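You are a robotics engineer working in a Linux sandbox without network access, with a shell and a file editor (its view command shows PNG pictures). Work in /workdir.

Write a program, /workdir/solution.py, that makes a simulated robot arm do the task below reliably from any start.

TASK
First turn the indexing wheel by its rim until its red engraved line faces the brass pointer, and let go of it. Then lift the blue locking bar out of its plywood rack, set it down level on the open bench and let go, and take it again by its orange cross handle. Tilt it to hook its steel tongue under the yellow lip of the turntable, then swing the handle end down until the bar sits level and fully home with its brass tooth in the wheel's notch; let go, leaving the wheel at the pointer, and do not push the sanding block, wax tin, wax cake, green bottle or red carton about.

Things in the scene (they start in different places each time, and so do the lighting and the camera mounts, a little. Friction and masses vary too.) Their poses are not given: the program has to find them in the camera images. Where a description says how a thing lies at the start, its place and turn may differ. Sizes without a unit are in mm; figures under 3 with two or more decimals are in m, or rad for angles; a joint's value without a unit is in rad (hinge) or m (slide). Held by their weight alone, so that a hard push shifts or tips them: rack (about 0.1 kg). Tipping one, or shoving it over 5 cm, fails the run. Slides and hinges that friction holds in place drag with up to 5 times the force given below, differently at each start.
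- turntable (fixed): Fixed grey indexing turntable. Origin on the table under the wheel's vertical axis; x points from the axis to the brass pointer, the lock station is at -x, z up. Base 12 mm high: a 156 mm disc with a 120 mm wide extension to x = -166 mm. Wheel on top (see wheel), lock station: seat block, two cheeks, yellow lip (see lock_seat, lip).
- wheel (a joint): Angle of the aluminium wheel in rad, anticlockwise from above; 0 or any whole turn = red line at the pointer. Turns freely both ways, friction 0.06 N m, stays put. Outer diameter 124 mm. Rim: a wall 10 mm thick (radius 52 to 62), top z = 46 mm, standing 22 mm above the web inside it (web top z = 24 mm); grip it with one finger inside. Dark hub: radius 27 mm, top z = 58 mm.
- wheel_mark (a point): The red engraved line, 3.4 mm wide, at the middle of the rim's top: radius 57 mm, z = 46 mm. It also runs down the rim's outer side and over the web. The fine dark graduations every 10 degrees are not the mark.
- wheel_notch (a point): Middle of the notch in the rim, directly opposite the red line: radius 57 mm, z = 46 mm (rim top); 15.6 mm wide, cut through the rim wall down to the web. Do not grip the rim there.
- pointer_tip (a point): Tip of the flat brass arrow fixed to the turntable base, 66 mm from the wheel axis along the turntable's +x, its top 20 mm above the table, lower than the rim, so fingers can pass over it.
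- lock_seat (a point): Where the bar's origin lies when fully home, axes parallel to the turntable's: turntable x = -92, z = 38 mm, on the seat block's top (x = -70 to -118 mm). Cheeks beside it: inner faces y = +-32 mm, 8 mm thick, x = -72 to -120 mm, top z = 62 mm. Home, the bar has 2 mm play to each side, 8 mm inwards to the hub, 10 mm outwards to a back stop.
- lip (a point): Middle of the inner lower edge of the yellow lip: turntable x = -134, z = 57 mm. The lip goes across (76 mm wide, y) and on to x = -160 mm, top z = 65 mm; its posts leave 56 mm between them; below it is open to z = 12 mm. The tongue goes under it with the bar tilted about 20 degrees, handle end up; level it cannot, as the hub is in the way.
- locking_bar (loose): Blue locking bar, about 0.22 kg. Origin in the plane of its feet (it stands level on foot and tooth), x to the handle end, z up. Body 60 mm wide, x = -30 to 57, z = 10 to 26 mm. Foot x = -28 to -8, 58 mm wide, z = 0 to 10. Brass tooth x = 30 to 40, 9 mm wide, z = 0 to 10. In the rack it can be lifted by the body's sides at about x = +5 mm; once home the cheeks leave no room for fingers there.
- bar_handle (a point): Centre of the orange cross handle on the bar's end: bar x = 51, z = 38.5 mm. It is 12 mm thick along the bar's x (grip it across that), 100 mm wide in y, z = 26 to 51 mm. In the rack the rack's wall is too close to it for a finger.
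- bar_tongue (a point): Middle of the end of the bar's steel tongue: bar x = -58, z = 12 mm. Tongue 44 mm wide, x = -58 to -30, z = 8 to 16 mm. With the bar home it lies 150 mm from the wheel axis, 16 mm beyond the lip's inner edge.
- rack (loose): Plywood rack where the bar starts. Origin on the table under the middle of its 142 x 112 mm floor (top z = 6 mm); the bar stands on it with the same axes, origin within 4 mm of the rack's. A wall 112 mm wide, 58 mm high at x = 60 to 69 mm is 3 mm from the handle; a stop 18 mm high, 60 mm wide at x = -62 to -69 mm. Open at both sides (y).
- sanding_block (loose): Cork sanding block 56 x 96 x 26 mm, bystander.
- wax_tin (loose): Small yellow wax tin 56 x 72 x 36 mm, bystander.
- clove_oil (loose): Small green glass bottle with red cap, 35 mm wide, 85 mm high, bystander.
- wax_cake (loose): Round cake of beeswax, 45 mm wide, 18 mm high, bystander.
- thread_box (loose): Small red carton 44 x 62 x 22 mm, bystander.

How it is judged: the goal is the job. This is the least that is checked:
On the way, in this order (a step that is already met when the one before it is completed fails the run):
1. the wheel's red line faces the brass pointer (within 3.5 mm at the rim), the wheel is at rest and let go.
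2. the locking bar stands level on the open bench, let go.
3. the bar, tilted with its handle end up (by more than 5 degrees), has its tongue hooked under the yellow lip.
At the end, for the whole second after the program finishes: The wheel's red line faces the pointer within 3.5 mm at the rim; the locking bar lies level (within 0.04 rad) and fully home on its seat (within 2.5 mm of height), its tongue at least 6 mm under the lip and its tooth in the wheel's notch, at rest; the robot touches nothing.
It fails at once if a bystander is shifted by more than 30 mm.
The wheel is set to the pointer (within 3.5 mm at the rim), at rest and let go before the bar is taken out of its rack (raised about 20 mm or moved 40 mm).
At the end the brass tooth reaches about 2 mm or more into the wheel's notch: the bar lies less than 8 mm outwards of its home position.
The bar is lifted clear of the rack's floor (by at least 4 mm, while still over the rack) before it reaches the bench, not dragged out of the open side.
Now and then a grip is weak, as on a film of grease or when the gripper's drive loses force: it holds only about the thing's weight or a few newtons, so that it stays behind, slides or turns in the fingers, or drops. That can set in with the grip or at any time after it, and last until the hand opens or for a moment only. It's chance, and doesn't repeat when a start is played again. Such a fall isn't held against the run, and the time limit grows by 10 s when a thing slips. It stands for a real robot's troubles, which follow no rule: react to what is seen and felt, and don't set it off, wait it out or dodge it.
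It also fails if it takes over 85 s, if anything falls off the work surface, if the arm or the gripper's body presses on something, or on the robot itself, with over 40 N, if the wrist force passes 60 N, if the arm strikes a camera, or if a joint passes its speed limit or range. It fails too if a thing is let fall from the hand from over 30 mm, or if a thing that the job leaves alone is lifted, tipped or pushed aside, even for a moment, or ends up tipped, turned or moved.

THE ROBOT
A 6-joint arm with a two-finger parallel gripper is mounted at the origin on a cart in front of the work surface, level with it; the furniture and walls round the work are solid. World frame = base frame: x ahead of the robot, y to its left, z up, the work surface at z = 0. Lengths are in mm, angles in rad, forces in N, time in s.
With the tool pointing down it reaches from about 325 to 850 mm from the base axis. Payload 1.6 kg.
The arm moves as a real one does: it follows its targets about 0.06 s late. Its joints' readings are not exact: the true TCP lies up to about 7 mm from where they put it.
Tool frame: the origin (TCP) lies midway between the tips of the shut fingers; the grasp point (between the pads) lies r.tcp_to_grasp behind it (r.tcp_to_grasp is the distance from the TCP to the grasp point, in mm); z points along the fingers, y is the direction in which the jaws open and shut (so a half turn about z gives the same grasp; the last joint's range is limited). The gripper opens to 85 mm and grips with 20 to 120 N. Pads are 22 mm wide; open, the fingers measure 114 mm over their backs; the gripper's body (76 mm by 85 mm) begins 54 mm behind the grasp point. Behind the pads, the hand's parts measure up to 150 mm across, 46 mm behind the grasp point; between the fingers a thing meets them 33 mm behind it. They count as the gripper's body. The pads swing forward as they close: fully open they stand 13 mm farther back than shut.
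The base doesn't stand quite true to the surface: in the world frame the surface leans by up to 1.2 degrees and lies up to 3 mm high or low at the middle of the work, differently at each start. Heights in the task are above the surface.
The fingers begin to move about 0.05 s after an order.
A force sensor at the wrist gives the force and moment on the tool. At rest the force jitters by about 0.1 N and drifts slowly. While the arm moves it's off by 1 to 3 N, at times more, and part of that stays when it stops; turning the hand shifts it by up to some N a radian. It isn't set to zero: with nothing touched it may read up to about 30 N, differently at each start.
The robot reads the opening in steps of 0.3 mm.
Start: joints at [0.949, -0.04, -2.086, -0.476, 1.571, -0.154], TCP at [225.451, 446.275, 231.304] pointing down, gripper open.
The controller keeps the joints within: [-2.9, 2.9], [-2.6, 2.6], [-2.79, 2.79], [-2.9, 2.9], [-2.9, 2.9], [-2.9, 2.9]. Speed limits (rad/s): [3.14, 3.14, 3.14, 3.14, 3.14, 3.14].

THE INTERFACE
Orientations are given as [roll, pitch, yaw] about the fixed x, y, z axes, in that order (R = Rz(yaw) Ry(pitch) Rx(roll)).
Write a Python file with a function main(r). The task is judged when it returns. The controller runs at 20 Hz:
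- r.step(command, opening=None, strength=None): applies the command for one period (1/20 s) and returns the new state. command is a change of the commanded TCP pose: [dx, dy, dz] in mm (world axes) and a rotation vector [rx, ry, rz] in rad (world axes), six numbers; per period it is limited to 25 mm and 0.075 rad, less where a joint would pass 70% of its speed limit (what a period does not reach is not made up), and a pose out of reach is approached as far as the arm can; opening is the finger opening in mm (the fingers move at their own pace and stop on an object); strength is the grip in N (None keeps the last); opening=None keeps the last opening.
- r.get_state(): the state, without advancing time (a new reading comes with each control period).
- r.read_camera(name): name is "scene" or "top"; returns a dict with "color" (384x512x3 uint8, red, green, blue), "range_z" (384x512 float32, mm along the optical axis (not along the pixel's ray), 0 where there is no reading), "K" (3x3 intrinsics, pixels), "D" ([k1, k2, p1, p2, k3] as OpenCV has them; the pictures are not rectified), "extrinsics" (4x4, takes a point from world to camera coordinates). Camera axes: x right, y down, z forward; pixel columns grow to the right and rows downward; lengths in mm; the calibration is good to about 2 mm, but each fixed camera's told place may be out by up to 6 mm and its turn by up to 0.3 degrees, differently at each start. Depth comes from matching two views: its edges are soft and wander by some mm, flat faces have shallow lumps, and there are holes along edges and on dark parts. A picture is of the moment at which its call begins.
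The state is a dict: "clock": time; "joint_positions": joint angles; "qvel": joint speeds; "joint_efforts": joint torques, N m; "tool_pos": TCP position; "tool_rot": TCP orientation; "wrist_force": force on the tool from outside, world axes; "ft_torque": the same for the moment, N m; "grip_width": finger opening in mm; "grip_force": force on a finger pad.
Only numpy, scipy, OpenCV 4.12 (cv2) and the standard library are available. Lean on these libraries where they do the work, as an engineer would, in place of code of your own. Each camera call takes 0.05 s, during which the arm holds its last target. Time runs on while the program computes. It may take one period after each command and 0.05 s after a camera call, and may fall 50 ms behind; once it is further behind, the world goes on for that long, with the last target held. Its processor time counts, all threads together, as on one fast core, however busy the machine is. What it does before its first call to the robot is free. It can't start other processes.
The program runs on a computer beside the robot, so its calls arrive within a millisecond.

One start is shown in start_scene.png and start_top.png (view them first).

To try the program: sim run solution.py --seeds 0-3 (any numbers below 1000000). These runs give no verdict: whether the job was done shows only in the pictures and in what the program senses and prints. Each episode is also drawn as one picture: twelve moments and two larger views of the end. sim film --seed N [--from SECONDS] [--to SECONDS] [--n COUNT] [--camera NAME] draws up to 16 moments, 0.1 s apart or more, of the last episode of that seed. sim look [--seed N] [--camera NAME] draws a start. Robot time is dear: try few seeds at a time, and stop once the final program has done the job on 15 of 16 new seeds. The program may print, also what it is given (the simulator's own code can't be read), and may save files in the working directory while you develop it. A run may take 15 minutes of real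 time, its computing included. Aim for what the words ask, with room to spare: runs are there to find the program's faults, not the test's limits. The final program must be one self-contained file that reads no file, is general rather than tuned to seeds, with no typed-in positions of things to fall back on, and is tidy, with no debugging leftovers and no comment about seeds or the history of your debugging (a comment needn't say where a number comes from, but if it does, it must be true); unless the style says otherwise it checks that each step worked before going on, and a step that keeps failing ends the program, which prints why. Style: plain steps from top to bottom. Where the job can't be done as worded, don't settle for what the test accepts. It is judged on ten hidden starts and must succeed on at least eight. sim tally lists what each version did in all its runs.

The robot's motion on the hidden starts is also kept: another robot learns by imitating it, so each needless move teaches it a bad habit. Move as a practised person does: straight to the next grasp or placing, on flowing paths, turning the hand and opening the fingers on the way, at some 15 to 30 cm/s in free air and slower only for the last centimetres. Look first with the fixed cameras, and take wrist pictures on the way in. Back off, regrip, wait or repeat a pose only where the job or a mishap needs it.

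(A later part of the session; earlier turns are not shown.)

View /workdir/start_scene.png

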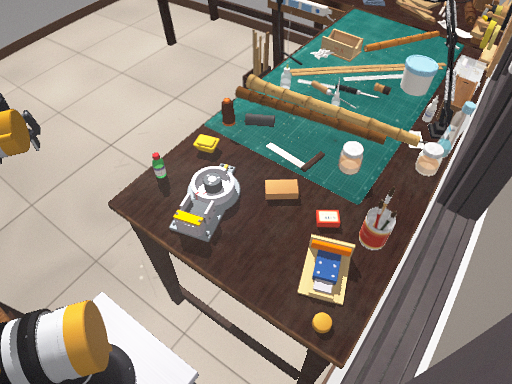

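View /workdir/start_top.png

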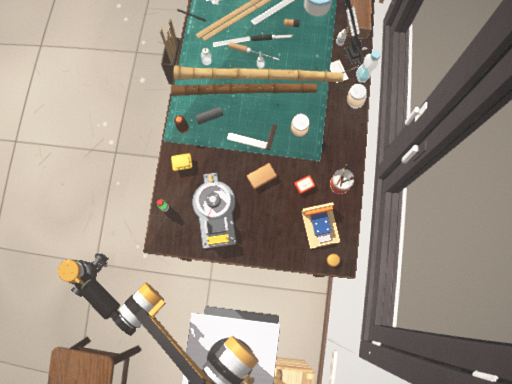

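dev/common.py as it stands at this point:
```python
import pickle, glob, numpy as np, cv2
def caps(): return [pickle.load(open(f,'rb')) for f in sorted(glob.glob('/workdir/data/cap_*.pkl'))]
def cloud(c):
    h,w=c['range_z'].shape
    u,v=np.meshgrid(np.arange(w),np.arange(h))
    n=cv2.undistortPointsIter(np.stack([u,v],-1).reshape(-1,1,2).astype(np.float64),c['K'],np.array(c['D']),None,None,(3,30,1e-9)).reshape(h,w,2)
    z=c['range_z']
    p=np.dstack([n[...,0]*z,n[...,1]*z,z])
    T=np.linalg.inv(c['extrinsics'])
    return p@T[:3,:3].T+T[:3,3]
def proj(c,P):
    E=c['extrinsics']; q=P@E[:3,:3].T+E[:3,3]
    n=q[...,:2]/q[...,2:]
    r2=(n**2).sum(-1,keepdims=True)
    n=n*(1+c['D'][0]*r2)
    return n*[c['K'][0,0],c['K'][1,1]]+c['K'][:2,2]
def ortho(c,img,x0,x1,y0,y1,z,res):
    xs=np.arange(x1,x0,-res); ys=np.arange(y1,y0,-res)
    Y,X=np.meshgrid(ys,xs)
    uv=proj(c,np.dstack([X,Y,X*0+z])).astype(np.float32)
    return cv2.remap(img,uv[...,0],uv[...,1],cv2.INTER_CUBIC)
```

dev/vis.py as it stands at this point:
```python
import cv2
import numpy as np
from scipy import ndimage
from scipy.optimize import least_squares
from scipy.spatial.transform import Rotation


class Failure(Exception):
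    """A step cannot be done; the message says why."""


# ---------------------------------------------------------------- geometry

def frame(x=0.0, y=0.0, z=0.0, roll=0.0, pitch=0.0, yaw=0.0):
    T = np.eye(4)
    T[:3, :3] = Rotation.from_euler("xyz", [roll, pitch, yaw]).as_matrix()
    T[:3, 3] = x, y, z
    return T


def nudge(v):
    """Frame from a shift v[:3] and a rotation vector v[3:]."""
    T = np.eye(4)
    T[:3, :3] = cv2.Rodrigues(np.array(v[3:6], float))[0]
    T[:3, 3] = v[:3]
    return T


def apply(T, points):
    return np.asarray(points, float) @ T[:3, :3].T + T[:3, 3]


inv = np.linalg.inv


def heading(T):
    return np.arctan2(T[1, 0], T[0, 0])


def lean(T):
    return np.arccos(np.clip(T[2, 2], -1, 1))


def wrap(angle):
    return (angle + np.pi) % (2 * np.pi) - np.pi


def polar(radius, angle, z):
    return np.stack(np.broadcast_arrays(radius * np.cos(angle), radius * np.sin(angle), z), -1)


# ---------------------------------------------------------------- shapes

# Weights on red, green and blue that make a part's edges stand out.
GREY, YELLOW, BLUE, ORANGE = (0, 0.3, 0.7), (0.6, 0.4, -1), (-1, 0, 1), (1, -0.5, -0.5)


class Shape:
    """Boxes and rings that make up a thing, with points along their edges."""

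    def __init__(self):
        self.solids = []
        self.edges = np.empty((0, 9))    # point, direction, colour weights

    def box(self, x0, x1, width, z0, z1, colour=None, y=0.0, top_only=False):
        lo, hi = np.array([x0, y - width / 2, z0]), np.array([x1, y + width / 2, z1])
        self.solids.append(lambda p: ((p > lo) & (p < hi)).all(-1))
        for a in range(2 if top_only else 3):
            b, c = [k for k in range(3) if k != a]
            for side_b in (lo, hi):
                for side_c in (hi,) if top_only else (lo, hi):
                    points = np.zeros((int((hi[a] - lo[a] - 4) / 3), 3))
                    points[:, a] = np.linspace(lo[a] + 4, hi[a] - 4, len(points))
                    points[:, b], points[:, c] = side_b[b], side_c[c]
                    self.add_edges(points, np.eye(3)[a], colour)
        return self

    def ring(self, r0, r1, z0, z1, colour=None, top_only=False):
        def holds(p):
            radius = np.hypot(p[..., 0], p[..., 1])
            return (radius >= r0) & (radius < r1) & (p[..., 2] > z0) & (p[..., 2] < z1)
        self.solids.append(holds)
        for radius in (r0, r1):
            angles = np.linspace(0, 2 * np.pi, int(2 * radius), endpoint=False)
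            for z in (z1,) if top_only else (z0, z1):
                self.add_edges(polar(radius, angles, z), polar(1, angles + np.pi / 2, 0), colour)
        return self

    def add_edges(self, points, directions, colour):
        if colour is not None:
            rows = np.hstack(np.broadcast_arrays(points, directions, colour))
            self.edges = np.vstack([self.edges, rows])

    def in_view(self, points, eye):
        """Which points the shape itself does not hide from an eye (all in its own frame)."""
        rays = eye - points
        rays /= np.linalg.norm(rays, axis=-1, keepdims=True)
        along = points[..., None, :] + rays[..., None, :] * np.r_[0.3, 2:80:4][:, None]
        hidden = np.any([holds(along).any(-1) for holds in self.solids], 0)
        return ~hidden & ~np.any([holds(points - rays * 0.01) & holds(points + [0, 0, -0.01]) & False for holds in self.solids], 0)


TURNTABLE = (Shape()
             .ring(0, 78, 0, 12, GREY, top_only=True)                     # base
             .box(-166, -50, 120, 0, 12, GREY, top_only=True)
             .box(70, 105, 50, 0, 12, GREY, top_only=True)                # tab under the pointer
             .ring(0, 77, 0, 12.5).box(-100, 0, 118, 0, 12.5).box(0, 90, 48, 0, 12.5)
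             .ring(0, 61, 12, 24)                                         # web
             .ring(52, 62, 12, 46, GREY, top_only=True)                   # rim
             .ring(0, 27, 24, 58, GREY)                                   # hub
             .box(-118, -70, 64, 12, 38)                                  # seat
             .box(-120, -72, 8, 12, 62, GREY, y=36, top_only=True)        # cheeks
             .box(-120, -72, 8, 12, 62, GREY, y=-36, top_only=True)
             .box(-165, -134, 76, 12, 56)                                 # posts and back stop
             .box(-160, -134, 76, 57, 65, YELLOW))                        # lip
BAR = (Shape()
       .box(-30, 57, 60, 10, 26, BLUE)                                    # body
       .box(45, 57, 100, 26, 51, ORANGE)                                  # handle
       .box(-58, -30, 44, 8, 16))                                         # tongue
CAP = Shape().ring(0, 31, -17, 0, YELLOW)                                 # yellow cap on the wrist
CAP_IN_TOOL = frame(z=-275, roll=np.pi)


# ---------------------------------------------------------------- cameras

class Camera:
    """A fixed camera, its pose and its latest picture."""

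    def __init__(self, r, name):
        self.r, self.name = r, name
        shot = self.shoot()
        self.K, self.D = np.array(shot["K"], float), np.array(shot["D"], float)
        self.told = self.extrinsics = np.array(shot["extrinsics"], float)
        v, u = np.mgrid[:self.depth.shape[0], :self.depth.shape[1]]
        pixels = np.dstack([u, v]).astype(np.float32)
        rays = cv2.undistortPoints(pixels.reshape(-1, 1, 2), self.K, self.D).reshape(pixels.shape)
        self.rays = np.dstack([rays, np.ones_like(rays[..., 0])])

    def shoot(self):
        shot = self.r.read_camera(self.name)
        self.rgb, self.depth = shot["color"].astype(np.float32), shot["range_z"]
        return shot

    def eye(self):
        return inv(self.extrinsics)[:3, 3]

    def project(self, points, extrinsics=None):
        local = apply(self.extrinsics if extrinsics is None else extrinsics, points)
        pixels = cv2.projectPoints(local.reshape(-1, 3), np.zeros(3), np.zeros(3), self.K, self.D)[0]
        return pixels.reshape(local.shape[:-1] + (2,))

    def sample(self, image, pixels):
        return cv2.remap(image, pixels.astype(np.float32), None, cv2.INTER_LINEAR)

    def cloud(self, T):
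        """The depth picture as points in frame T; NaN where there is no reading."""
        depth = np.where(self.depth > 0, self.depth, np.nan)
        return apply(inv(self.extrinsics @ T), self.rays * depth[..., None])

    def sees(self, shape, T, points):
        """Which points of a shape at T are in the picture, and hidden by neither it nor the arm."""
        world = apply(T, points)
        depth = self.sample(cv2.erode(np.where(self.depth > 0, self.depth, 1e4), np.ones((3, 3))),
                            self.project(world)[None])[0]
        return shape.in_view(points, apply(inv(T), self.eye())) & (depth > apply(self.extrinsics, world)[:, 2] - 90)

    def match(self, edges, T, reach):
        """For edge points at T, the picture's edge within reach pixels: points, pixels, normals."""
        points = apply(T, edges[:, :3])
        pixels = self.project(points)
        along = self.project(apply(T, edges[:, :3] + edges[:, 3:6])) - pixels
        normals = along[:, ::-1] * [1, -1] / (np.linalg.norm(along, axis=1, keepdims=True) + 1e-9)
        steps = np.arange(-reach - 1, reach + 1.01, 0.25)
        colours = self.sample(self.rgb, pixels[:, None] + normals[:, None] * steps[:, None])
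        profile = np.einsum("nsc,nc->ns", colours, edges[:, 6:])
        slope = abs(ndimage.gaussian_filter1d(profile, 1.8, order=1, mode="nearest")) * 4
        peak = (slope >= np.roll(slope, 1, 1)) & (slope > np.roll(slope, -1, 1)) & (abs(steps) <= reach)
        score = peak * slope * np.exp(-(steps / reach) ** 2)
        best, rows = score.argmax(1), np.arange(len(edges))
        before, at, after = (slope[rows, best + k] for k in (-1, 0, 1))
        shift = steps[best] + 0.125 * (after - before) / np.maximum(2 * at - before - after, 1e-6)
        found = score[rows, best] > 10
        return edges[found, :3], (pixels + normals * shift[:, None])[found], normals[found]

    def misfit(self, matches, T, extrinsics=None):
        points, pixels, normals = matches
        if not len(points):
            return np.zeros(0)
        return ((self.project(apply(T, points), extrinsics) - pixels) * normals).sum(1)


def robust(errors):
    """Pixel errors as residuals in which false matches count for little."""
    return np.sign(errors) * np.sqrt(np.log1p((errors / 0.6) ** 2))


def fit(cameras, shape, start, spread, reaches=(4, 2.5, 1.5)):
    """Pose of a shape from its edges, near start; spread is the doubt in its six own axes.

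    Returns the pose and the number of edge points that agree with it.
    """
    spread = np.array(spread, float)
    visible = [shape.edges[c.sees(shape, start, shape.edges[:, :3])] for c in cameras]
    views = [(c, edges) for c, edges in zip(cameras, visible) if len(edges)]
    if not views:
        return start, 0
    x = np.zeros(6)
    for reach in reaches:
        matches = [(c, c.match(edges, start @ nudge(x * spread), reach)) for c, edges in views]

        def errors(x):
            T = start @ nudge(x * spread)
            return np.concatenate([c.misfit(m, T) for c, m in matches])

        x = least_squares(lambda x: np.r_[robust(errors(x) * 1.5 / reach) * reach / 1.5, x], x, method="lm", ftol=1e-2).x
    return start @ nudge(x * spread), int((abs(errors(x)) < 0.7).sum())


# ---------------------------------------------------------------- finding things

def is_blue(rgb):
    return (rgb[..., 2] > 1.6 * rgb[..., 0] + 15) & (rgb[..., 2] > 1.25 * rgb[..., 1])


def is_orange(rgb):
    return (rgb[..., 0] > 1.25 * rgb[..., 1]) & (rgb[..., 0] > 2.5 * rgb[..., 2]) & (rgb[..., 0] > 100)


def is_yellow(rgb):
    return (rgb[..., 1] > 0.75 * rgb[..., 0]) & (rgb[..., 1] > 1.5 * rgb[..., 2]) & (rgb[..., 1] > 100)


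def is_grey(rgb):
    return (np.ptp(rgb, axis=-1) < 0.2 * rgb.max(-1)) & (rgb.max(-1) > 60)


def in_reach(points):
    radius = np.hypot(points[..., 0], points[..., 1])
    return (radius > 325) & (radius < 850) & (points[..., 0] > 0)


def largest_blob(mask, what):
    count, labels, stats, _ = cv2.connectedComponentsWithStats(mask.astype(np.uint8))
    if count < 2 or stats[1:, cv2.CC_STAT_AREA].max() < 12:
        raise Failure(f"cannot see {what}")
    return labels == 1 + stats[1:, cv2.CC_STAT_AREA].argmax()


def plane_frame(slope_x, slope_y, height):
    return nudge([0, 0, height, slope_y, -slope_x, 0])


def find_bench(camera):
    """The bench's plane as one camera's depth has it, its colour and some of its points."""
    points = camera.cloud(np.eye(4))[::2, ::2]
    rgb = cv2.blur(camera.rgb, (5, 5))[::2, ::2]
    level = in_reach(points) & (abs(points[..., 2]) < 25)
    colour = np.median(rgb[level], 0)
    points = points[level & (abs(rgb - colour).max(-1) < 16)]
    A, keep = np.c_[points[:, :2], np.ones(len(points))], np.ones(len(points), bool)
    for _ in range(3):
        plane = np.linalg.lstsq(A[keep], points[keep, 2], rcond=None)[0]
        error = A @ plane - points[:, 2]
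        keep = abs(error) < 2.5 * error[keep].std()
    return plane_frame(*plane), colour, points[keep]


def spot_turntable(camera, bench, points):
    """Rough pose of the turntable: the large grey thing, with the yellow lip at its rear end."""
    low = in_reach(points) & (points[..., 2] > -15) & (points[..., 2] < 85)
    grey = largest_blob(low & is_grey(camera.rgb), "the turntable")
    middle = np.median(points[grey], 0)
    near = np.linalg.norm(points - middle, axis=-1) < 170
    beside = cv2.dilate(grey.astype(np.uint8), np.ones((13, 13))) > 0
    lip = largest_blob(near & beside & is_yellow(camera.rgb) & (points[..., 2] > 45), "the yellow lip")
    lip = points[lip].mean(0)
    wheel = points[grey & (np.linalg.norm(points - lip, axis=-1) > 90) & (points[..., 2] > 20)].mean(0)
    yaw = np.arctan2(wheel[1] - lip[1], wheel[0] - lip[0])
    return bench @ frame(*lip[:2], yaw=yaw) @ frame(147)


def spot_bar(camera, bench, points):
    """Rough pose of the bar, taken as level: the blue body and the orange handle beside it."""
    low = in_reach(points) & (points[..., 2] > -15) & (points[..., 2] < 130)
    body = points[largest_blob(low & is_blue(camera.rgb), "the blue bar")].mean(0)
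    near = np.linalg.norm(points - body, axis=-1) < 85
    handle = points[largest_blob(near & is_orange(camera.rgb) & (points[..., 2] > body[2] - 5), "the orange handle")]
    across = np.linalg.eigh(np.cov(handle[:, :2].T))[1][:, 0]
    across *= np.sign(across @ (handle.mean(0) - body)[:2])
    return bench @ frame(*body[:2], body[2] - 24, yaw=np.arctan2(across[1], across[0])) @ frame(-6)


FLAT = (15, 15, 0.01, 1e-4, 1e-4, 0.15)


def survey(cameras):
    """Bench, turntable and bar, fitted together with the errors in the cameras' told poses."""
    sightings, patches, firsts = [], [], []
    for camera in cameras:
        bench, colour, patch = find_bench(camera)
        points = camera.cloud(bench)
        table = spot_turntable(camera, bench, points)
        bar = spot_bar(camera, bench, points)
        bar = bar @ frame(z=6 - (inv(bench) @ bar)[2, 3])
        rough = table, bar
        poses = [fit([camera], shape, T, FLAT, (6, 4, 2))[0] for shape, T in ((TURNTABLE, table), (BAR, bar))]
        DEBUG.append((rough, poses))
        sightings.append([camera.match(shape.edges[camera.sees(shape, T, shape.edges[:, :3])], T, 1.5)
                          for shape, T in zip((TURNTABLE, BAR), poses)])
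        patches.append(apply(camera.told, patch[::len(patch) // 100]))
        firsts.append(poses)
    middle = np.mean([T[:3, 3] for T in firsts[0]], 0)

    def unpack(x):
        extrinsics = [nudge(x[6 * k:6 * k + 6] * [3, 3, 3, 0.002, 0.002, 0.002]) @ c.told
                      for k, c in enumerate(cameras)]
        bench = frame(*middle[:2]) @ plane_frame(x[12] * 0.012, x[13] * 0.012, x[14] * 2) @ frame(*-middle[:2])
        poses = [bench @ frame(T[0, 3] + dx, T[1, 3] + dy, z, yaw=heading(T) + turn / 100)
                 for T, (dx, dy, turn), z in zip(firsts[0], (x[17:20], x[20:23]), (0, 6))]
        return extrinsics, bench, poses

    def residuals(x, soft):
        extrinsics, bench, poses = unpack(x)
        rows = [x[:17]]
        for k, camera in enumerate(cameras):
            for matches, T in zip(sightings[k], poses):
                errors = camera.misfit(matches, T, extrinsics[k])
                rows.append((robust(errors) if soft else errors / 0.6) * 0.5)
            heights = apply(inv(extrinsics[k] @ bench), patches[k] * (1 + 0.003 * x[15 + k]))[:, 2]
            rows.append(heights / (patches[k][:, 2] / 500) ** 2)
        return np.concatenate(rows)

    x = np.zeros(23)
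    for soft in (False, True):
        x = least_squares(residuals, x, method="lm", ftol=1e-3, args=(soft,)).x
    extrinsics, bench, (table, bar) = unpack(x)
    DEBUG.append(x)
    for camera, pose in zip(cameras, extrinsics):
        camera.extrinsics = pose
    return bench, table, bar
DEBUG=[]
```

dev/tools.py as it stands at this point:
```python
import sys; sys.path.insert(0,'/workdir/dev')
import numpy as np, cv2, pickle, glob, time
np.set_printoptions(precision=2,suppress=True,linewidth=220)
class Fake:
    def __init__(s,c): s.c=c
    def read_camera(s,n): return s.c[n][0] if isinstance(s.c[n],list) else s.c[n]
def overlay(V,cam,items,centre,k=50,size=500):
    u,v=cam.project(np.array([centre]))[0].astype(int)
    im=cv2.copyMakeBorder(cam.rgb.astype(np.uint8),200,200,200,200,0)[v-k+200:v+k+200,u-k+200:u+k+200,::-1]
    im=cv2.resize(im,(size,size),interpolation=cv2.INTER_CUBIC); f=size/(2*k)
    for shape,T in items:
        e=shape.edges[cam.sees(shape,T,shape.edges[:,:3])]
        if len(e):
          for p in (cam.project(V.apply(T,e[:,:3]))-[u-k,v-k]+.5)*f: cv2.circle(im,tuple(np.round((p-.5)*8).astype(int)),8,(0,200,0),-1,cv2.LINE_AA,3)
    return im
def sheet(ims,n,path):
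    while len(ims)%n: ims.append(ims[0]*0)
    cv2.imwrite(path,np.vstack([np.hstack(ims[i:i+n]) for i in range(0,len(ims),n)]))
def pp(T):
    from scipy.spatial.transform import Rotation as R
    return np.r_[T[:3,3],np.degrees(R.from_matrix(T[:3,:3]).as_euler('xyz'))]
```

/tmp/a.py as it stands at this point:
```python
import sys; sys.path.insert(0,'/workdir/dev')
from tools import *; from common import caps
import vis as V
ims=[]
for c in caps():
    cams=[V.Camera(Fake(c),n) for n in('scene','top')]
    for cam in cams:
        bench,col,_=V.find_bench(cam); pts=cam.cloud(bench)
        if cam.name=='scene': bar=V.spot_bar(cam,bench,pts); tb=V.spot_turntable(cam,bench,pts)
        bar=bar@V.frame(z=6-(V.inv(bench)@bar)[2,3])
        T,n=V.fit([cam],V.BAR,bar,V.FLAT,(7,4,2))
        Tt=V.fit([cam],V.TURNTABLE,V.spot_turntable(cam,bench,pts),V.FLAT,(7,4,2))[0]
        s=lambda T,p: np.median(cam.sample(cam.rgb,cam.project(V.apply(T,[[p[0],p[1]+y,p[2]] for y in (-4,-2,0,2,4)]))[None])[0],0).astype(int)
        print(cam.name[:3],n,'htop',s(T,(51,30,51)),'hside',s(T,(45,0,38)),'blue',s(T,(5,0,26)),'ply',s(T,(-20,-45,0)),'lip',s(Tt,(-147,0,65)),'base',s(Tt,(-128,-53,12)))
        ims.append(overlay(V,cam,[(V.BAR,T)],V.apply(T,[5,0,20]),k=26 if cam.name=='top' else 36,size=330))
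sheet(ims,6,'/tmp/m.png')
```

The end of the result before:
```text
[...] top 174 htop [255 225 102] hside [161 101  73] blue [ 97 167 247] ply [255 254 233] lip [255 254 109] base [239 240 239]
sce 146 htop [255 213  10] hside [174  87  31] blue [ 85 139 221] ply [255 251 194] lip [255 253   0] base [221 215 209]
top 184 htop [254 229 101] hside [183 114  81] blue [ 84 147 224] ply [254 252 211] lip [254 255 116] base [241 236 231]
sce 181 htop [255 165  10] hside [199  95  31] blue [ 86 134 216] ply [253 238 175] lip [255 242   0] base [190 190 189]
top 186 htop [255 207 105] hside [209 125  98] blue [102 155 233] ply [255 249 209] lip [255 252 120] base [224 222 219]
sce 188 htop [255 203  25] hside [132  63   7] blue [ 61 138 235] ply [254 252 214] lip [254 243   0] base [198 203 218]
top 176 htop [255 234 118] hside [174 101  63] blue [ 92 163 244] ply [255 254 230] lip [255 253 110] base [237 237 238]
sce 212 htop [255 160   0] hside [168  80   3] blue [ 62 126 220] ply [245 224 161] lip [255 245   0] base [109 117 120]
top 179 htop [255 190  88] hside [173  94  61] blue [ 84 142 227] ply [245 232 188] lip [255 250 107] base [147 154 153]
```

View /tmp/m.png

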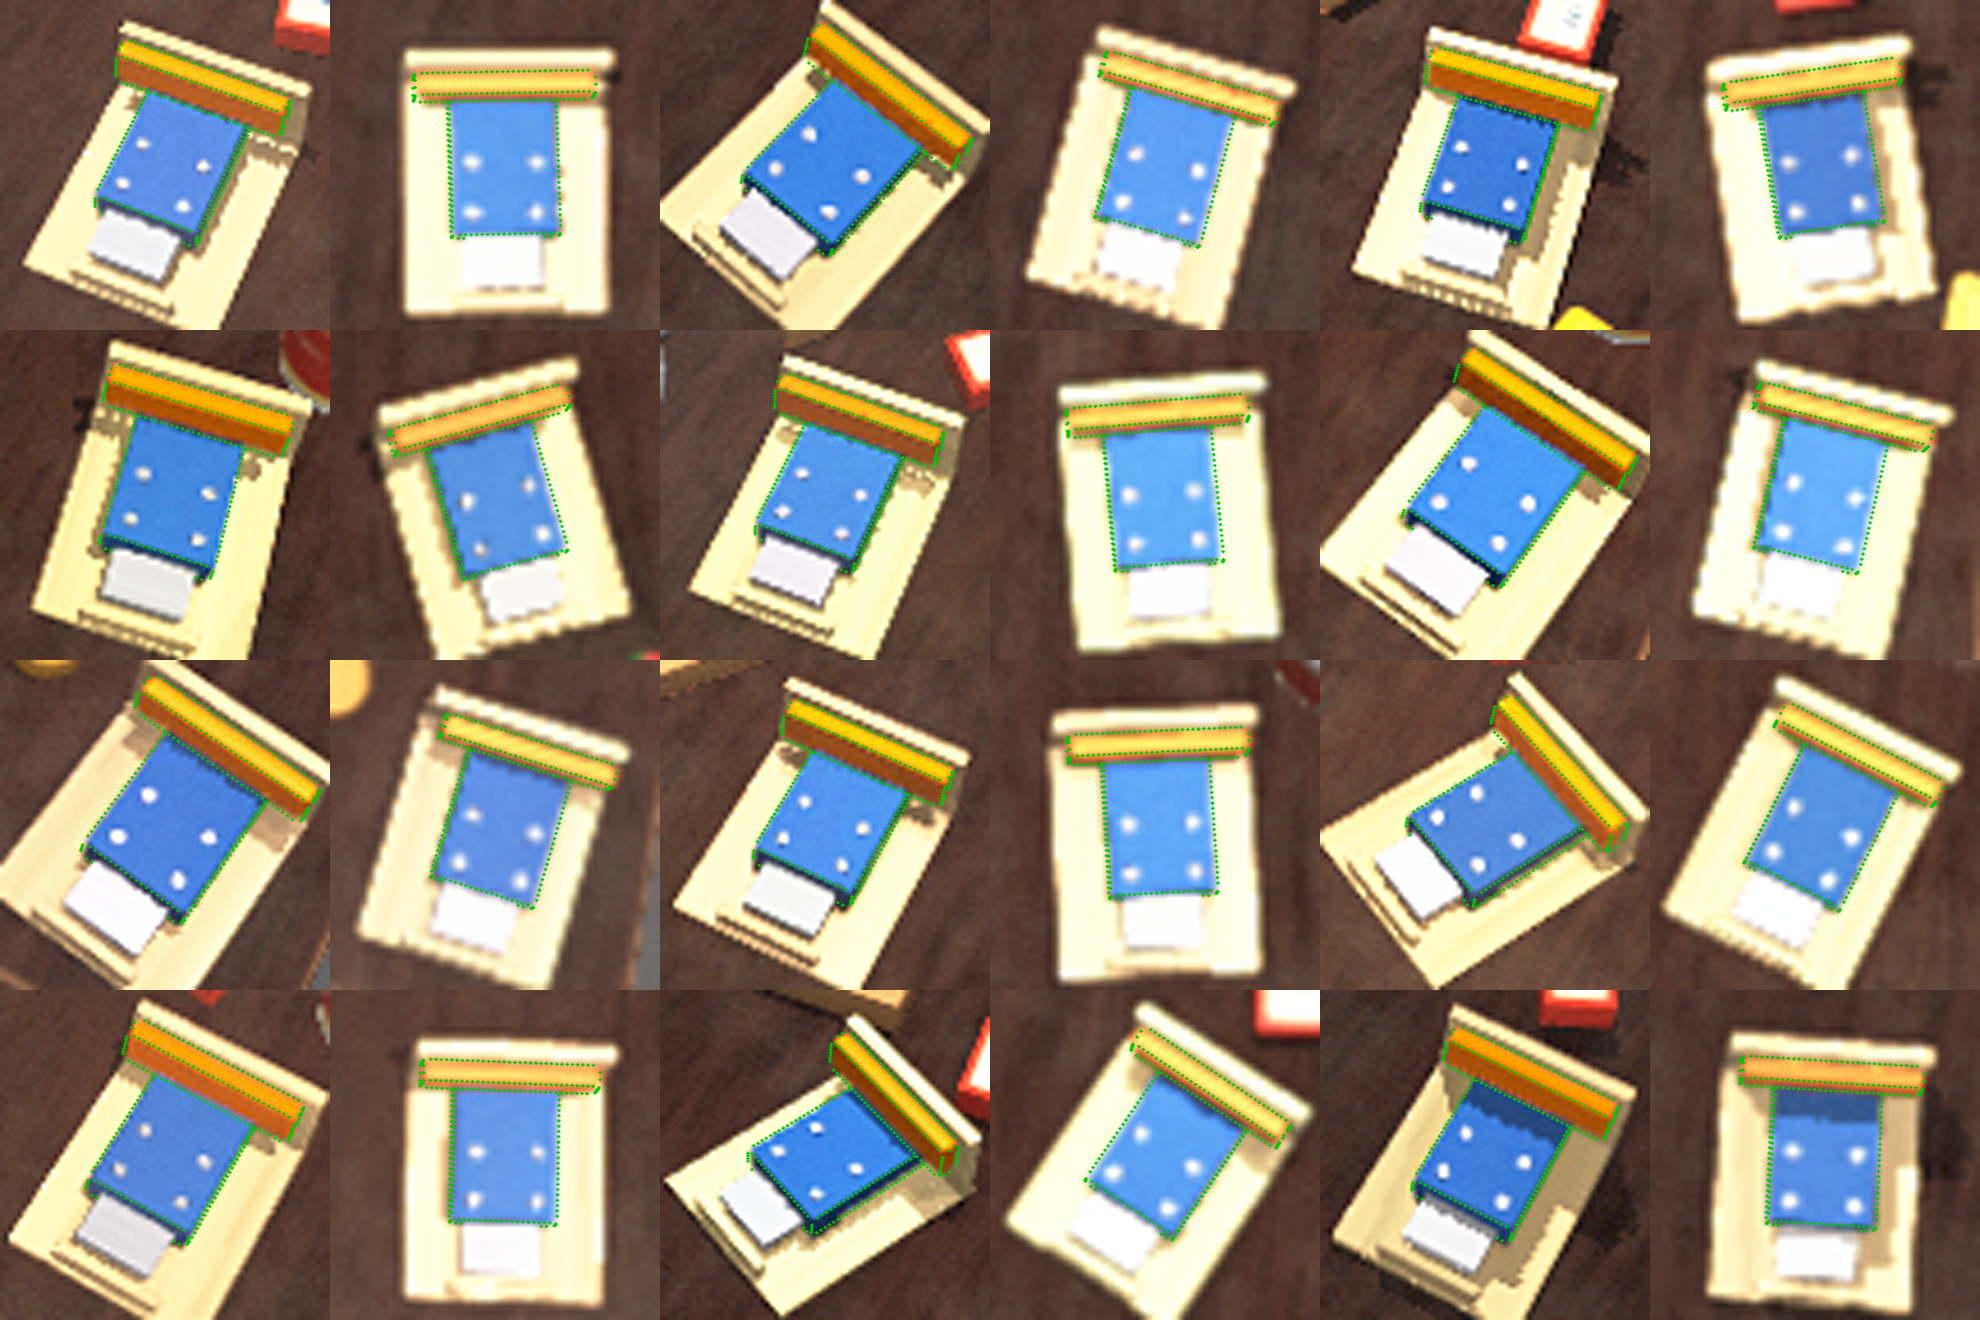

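```bash
cd /workdir; python3 - <<'E'
s=open('dev/vis.py').read()
a=s.index('class Shape:'); b=s.index('TURNTABLE = (')
s=s[:a]+'''class Shape:
    """Boxes and rings that make up a thing, with points along their edges."""

    def __init__(self):
        self.solids = []
        self.edges = np.empty((0, 4, 3))    # point, normals of its two faces, colour weights

    def box(self, x0, x1, width, z0, z1, colour=None, y=0.0, top_only=False):
        lo, hi = np.array([x0, y - width / 2, z0]), np.array([x1, y + width / 2, z1])
        self.solids.append(lambda p: ((p > lo) & (p < hi)).all(-1))
        faces = [(axis, sign) for axis in range(3) for sign in (-1, 1)]
        for (a, sign_a), (b, sign_b) in itertools.combinations(faces, 2):
            if a != b and (not top_only or (b, sign_b) == (2, 1)):
                c = 3 - a - b
                points = np.linspace(lo + 4, hi - 4, int((hi[c] - lo[c] - 4) / 3))
                points[:, a], points[:, b] = (lo, hi)[sign_a > 0][a], (lo, hi)[sign_b > 0][b]
                self.add_edges(points, sign_a * np.eye(3)[a], sign_b * np.eye(3)[b], colour)
        return self

    def ring(self, r0, r1, z0, z1, colour=None, top_only=False):
        def holds(p):
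            radius = np.hypot(p[..., 0], p[..., 1])
            return (radius >= r0) & (radius < r1) & (p[..., 2] > z0) & (p[..., 2] < z1)
        self.solids.append(holds)
        for radius, out in ((r0, -1), (r1, 1)):
            angles = np.linspace(0, 2 * np.pi, int(2 * radius), endpoint=False)
            for z, up in ((z1, 1), (z0, -1))[:1 if top_only else 2]:
                self.add_edges(polar(radius, angles, z), polar(out, angles, 0), (0, 0, up), colour)
        return self

    def add_edges(self, points, normal_a, normal_b, colour):
        if colour is not None:
            rows = np.stack(np.broadcast_arrays(points, normal_a, normal_b, colour), 1)
            self.edges = np.concatenate([self.edges, rows])

    def in_view(self, points, eye):
        """Which points the shape itself does not hide from an eye (all in its own frame)."""
        rays = eye - points
        rays /= np.linalg.norm(rays, axis=-1, keepdims=True)
        along = points[:, None] + rays[:, None] * np.r_[0.3, 2:80:4][:, None]
        return ~np.any([holds(along).any(-1) for holds in self.solids], 0)


'''+s[b:]
s='import itertools\n\n'+s
a=s.index('    def match('); b=s.index('    def misfit(')
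s=s[:a]+'''    def edges_seen(self, shape, T):
        return shape.edges[self.sees(shape, T, shape.edges[:, 0])]

    def match(self, edges, T, reach):
        """Find edges of a shape at T in the picture, within reach pixels: points, pixels, normals.

        A far search takes of the coloured parts only their outlines, where the hue changes.
        """
        points, normal_a, normal_b, weights = edges.transpose(1, 0, 2)
        pixels, along, out = (self.project(apply(T, points + shift))
                              for shift in (0, np.cross(normal_a, normal_b), normal_a + normal_b))
        normals = (along - pixels)[:, ::-1] * [1, -1]
        normals /= np.linalg.norm(normals, axis=1, keepdims=True) + 1e-9
        normals *= np.sign(((out - pixels) * normals).sum(1, keepdims=True))
        rays = apply(inv(T), self.eye()) - points
        outline = (rays * normal_a).sum(1) * (rays * normal_b).sum(1) < 0
        coloured = abs(weights.sum(1)) < 0.01

        steps = np.arange(-reach - 1, reach + 1.01, 0.25)
        colours = self.sample(self.rgb, pixels[:, None] + normals[:, None] * steps[:, None])
        profile = np.einsum("nsc,nc->ns", colours, weights)
        if reach > FINE:
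            profile[coloured] *= 200 / (colours[coloured].max(-1) + 30)
            profile[coloured & ~outline] = 0
        fall = -4 * ndimage.gaussian_filter1d(profile, 1.8, order=1, mode="nearest")
        fall = np.where((coloured & outline)[:, None], fall, abs(fall))
        peak = (fall >= np.roll(fall, 1, 1)) & (fall > np.roll(fall, -1, 1)) & (abs(steps) <= reach)
        score = peak * fall * np.exp(-(steps / reach) ** 2)
        found = score.max(1) > 10
        best = score[found].argmax(1)
        before, at, after = (fall[found, best + k] for k in (-1, 0, 1))
        shift = steps[best] + 0.125 * (after - before) / (2 * at - before - after)
        return points[found], pixels[found] + normals[found] * shift[:, None], normals[found]

'''+s[b:]
s=s.replace("# ---------------------------------------------------------------- cameras\n","# ---------------------------------------------------------------- cameras\n\nFINE = 1.25    # pixels searched to each side of an edge in the last round of a fit\n\n")
s=s.replace("reaches=(4, 2.5, 1.5)","reaches=(4, 2, FINE)").replace("[shape.edges[c.sees(shape, start, shape.edges[:, :3])] for c in cameras]","[c.edges_seen(shape, start) for c in cameras]")
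s=s.replace("robust(errors(x) * 1.5 / reach) * reach / 1.5","robust(errors(x) * FINE / reach) * reach / FINE")
s=s.replace("camera.match(shape.edges[camera.sees(shape, T, shape.edges[:, :3])], T, 1.5)","camera.match(camera.edges_seen(shape, T), T, FINE)")
s=s.replace("FLAT, (6, 4, 2))","FLAT, (6, 3, 2))")
s=s.replace("return (rgb[..., 2] > 1.6 * rgb[..., 0] + 15) & (rgb[..., 2] > 1.25 * rgb[..., 1])","return (rgb[..., 2] > 1.5 * rgb[..., 0] + 15) & (rgb[..., 2] > 1.2 * rgb[..., 1])")
s=s.replace("return (rgb[..., 0] > 1.25 * rgb[..., 1]) & (rgb[..., 0] > 2.5 * rgb[..., 2]) & (rgb[..., 0] > 100)","return (rgb[..., 0] > rgb[..., 1] + 8) & (rgb[..., 0] > 1.6 * rgb[..., 2] + 35)")
s=s.replace("(1, -0.5, -0.5)","(1, -0.25, -0.75)")
open('dev/vis.py','w').write(s)
s=open('dev/tools.py').read()
s=s.replace("e=shape.edges[cam.sees(shape,T,shape.edges[:,:3])]","e=cam.edges_seen(shape,T)").replace("e[:,:3]","e[:,0]")
open('dev/tools.py','w').write(s)
E
cat > dev/t_survey.py <<'E'
import sys; sys.path.insert(0,'/workdir/dev')
from tools import *; from common import caps
import vis as V
a=[];b=[]
for c in caps():
    t=time.process_time(); cams=[V.Camera(Fake(c),n) for n in('top','scene')]; t1=time.process_time()
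    V.DEBUG.clear(); bench,table,bar=V.survey(cams); t2=time.process_time()
    print(f'{t1-t:.2f} {t2-t1:.2f}',pp(table),pp(bar)); print('   x',V.DEBUG[-1][:17])
    for (rough,poses),cam in zip(V.DEBUG[:2],cams): print('     rough err',*[pp(V.inv(p)@q)[[0,1,5]] for p,q in zip(poses,rough)],'solo', *[pp(V.inv(T)@V.fit([cam],S,T,V.FLAT)[0])[[0,1,5]] for S,T in ((V.TURNTABLE,table),(V.BAR,bar))])
    print('     6dof',*[pp(V.inv(T)@V.fit(cams,S,T,(10,10,10,.2,.2,.2))[0]) for S,T in ((V.TURNTABLE,table),(V.BAR,bar))])
    for cam in cams:
        a.append(overlay(V,cam,[(V.TURNTABLE,table)],V.apply(table,[-35,0,30]),k=48))
        b.append(overlay(V,cam,[(V.BAR,bar)],V.apply(bar,[5,0,20]),k=26 if cam.name=='top' else 36,size=330))
sheet(a[12:],4,'/tmp/m.png'); sheet(b,6,'/tmp/m2.png')
E
OMP_NUM_THREADS=1 OPENBLAS_NUM_THREADS=1 python3 dev/t_survey.py
```

View /tmp/m.png

```text
0.05 0.54 [617.32 172.19   3.77   0.83   0.52 -16.8 ] [ 509.43 -145.71    5.04    0.97    0.12    8.6 ]
   x [-0.16 -0.61  0.25  0.88  0.15 -0.49 -0.15 -0.24 -1.31  0.3  -0.39  0.76 -0.38  1.37  0.7   0.15 -0.6 ]
     rough err [0.4  0.44 2.23] [ 1.21 -0.79  0.  ] solo [-0.05 -0.31 -0.16] [ 0.6   0.45 -0.46]
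     rough err [-2.86 -5.76 -1.34] [ 0.7  -0.89 -1.2 ] solo [0.11 0.28 0.16] [-0.38 -0.35  0.23]
     6dof [ 0.17 -0.27  1.16  0.48 -0.44 -0.22] [ 1.46  0.69 -2.49  1.12 -0.65  0.23]
0.04 0.48 [606.18  81.72   1.07   0.13  -1.17   2.99] [ 482.25 -251.75    3.43    0.33   -1.13   -6.9 ]
   x [ 0.51  0.02 -0.28  0.04  0.71 -0.3  -0.43  0.3   0.83  0.1  -0.14  0.25  1.69  0.28 -0.38  0.44  0.15]
     rough err [-2.21 -0.02 -2.95] [1.1  0.04 3.04] solo [-0.09 -0.03 -0.11] [ 0.3  -0.14 -0.45]
     rough err [ 1.24 -0.96  0.66] [ 0.04 -1.19 -2.19] solo [0.07 0.03 0.09] [-0.12  0.03  0.3 ]
     6dof [ 0.19  0.01  0.05  0.03 -0.2  -0.06] [ 2.    0.5  -1.21  0.9  -3.75  0.1 ]
0.04 0.47 [575.26 112.32   2.12   1.19  -0.2  -14.2 ] [ 555.99 -180.71    2.3     0.94   -0.76   15.  ]
   x [ 0.46 -0.73  0.19  0.96  0.42 -0.55 -0.75  0.69  0.12 -0.27 -0.27  0.52  0.71  1.61 -0.38 -0.99 -0.07]
     rough err [-0.51  3.27  1.1 ] [0.83 0.26 1.36] solo [-0.09 -0.12 -0.11] [ 0.61 -0.25 -0.36]
     rough err [-0.09 -4.81 -0.82] [-1.4  -0.55 -0.02] solo [0.1  0.11 0.19] [-0.32  0.02  0.09]
     6dof [-0.01  0.02  0.62  0.5  -0.14 -0.08] [ 1.72  0.27 -2.2   0.8  -1.41  0.22]
0.04 0.43 [588.49 183.18  -0.42   0.34   0.69  15.58] [ 530.56 -276.07    5.19    0.32    0.71   13.39]
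   x [-0.92  0.63  0.13 -0.82 -0.67  0.16  1.1   0.15  0.11  0.07  0.23  0.07 -1.11  0.21 -0.27  0.07 -0.71]
     rough err [-3.04 -3.09 -2.16] [1.09 0.86 2.51] solo [-0.03 -0.13 -0.13] [ 0.03  0.16 -0.12]
     rough err [ 0.68 -4.13 -1.22] [-1.53 -0.25 -1.13] solo [0.01 0.16 0.18] [-0.01 -0.16  0.23]
     6dof [ 0.1  -0.13  0.26 -0.13 -0.23 -0.04] [ 2.28 -0.59 -2.25 -1.11 -3.22 -0.18]
0.04 0.51 [534.45  74.58   1.13  -0.33   0.54 -14.42] [ 542.39 -126.56    7.69   -0.08    0.63    9.71]
   x [-0.04  0.19  0.11 -0.12 -0.14  0.62  0.12 -0.85 -0.88  0.18 -0.23 -0.5  -0.88 -0.27  0.71  0.76  0.51]
     rough err [-0.97  3.92 -1.74] [1.55 0.16 0.1 ] solo [ 0.08 -0.16 -0.18] [-0.17  0.23 -0.01]
     rough err [-0.8  -3.3   0.45] [ 0.33 -1.37 -1.1 ] solo [-0.06  0.16  0.18] [ 0.19 -0.11  0.02]
     6dof [ 0.12  0.06  0.18  0.21 -0.17 -0.08] [ 1.95  0.68 -1.09  1.43 -3.67  0.14]
0.04 0.48 [527.97 143.72   2.75   0.89   0.28  -7.25] [ 502.51 -307.16    1.58    0.89    0.29   -8.05]
   x [-0.07  0.33  0.63 -0.21 -0.09  0.96  0.15 -0.15  0.04 -0.04 -0.61 -0.63 -0.24  1.34 -0.41 -0.63  0.59]
     rough err [-1.96  3.07  2.57] [1.31 0.81 1.56] solo [ 0.08 -0.07 -0.12] [-0.1  -0.03 -0.35]
     rough err [-0.18 -1.96 -0.74] [ 0.19 -1.06  0.22] solo [-0.05  0.09  0.14] [ 0.11 -0.04  0.23]
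     6dof [ 0.17  0.19  0.04  0.33 -0.17 -0.08] [ 3.68  0.47 -1.57  0.97 -6.75  0.05]
0.04 0.48 [548.28 152.5    2.5    0.31   0.67  -4.05] [ 441.91 -316.87    6.78    0.28    0.69   -6.69]
   x [ 0.35  0.28 -0.03  0.03  0.55 -0.02 -0.24 -1.08 -0.7   0.2  -0.47  0.27 -0.94  0.52  0.8  -1.59  1.86]
     rough err [-4.67 -0.78  2.86] [0.78 1.11 1.75] solo [ 0.03  0.05 -0.04] [ 0.15 -0.53 -0.08]
     rough err [-0.61 -3.7  -0.42] [ 0.21 -0.89  0.87] solo [-0.01 -0.07  0.03] [0.02 0.14 0.02]
     6dof [ 0.3   0.03  0.19  0.15 -0.35 -0.13] [ 2.99  0.33 -1.41  0.82 -5.19  0.17]
0.04 0.51 [602.02 177.49   3.08   1.18  -0.56  -9.35] [ 566.99 -211.95    1.36    1.05   -0.77    1.35]
   x [ 0.08 -0.51  0.31  1.04 -0.01 -1.19 -0.36  0.53 -0.05 -0.36  0.2   1.19  1.08  1.56 -0.35 -0.48 -0.89]
     rough err [ 0.36 -1.04 -0.9 ] [ 1.09  0.93 -1.09] solo [-0.12 -0.05  0.03] [ 0.58  0.36 -0.44]
     rough err [-0.82 -5.95 -2.5 ] [ 1.66 -0.67 -0.45] solo [0.14 0.1  0.  ] [-0.38 -0.23  0.24]
     6dof [ 0.03 -0.16  0.72  0.2  -0.23 -0.08] [ 2.5   0.68 -2.71  1.13 -3.07  0.2 ]
0.04 0.52 [608.88 194.13  -0.63  -0.15   0.18   9.93] [ 536.   -237.48    6.87   -0.22    0.07  -24.41]
   x [ 0.2   0.44 -0.16 -0.61  0.02 -0.07  0.05 -0.4   0.3   0.18  0.28 -0.06 -0.22 -0.25  0.07 -1.19  0.88]
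     rough err [-1.17  1.57 -1.33] [ 0.77 -0.97  4.35] solo [ 0.05  0.06 -0.06] [ 0.17 -0.32 -0.14]
     rough err [ 1.31 -0.51 -0.68] [ 1.35 -1.97  0.11] solo [ 0.03 -0.06  0.06] [-0.12  0.45  0.26]
     6dof [ 0.31  0.15  0.19  0.33 -0.31 -0.1 ] [ 1.55 -0.97  0.12 -2.66 -3.91 -0.75]
0.04 0.46 [575.09 140.16   2.91   0.46   0.61 -12.14] [ 511.42 -256.21    5.44    0.58    0.5     0.3 ]
   x [-0.12  0.    0.49 -0.01 -0.22 -0.48  0.08 -0.78 -1.13  0.44  0.22  0.5  -0.73  0.85  0.59 -0.64  0.89]
     rough err [-3.09  3.38  0.04] [ 1.59  0.72 -0.2 ] solo [-0.07 -0.08 -0.05] [ 0.21  0.14 -0.3 ]
     rough err [ 0.15 -3.49 -0.63] [-0.57 -0.69 -0.31] solo [0.06 0.09 0.06] [-0.21 -0.14  0.27]
     6dof [ 0.01 -0.05  0.38  0.17 -0.1  -0.05] [ 1.8   0.2  -2.07  0.32 -2.16  0.09]
0.04 0.44 [540.77 146.11  -0.42  -0.15   0.45   9.55] [ 570.52 -114.01    6.38   -0.37    0.31  -22.65]
   x [ 0.41 -0.86  0.72  1.04  0.49 -0.41 -0.73  0.31 -0.85 -0.28 -0.29  0.34 -0.62 -0.32 -0.04 -1.73  1.07]
     rough err [-3.59  1.3  -0.08] [ 0.11  0.01 -1.88] solo [-0.11 -0.01 -0.12] [ 0.51 -0.02 -0.08]
     rough err [ 1.85 -2.04  0.62] [ 0.35 -3.27 -1.51] solo [0.11 0.02 0.09] [-0.37  0.01  0.06]
     6dof [ 0.1   0.05  0.37  0.27 -0.2  -0.07] [ 2.1  -0.3  -1.56 -1.68 -3.5  -0.76]
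0.04 0.46 [546.65  58.84  -1.57  -0.21  -0.54 -16.17] [ 519.34 -222.24    5.92   -0.38   -0.43    4.15]
   x [ 0.02  0.28 -0.05 -0.24 -0.11 -0.28  0.11  0.19  0.64 -0.16  0.37  0.14  0.67 -0.51 -0.42  0.36  0.02]
     rough err [-1.58  2.57  1.32] [ 0.3   0.76 -1.16] solo [-0.07 -0.11 -0.08] [ 0.33  0.05 -0.08]
     rough err [-0.25 -2.31  0.31] [-1.02 -0.75  0.28] solo [0.07 0.12 0.1 ] [-0.17 -0.03 -0.01]
     6dof [-0.11  0.    0.29  0.23  0.06 -0.03] [ 2.31  0.35 -2.53  0.52 -2.77  0.04]
```

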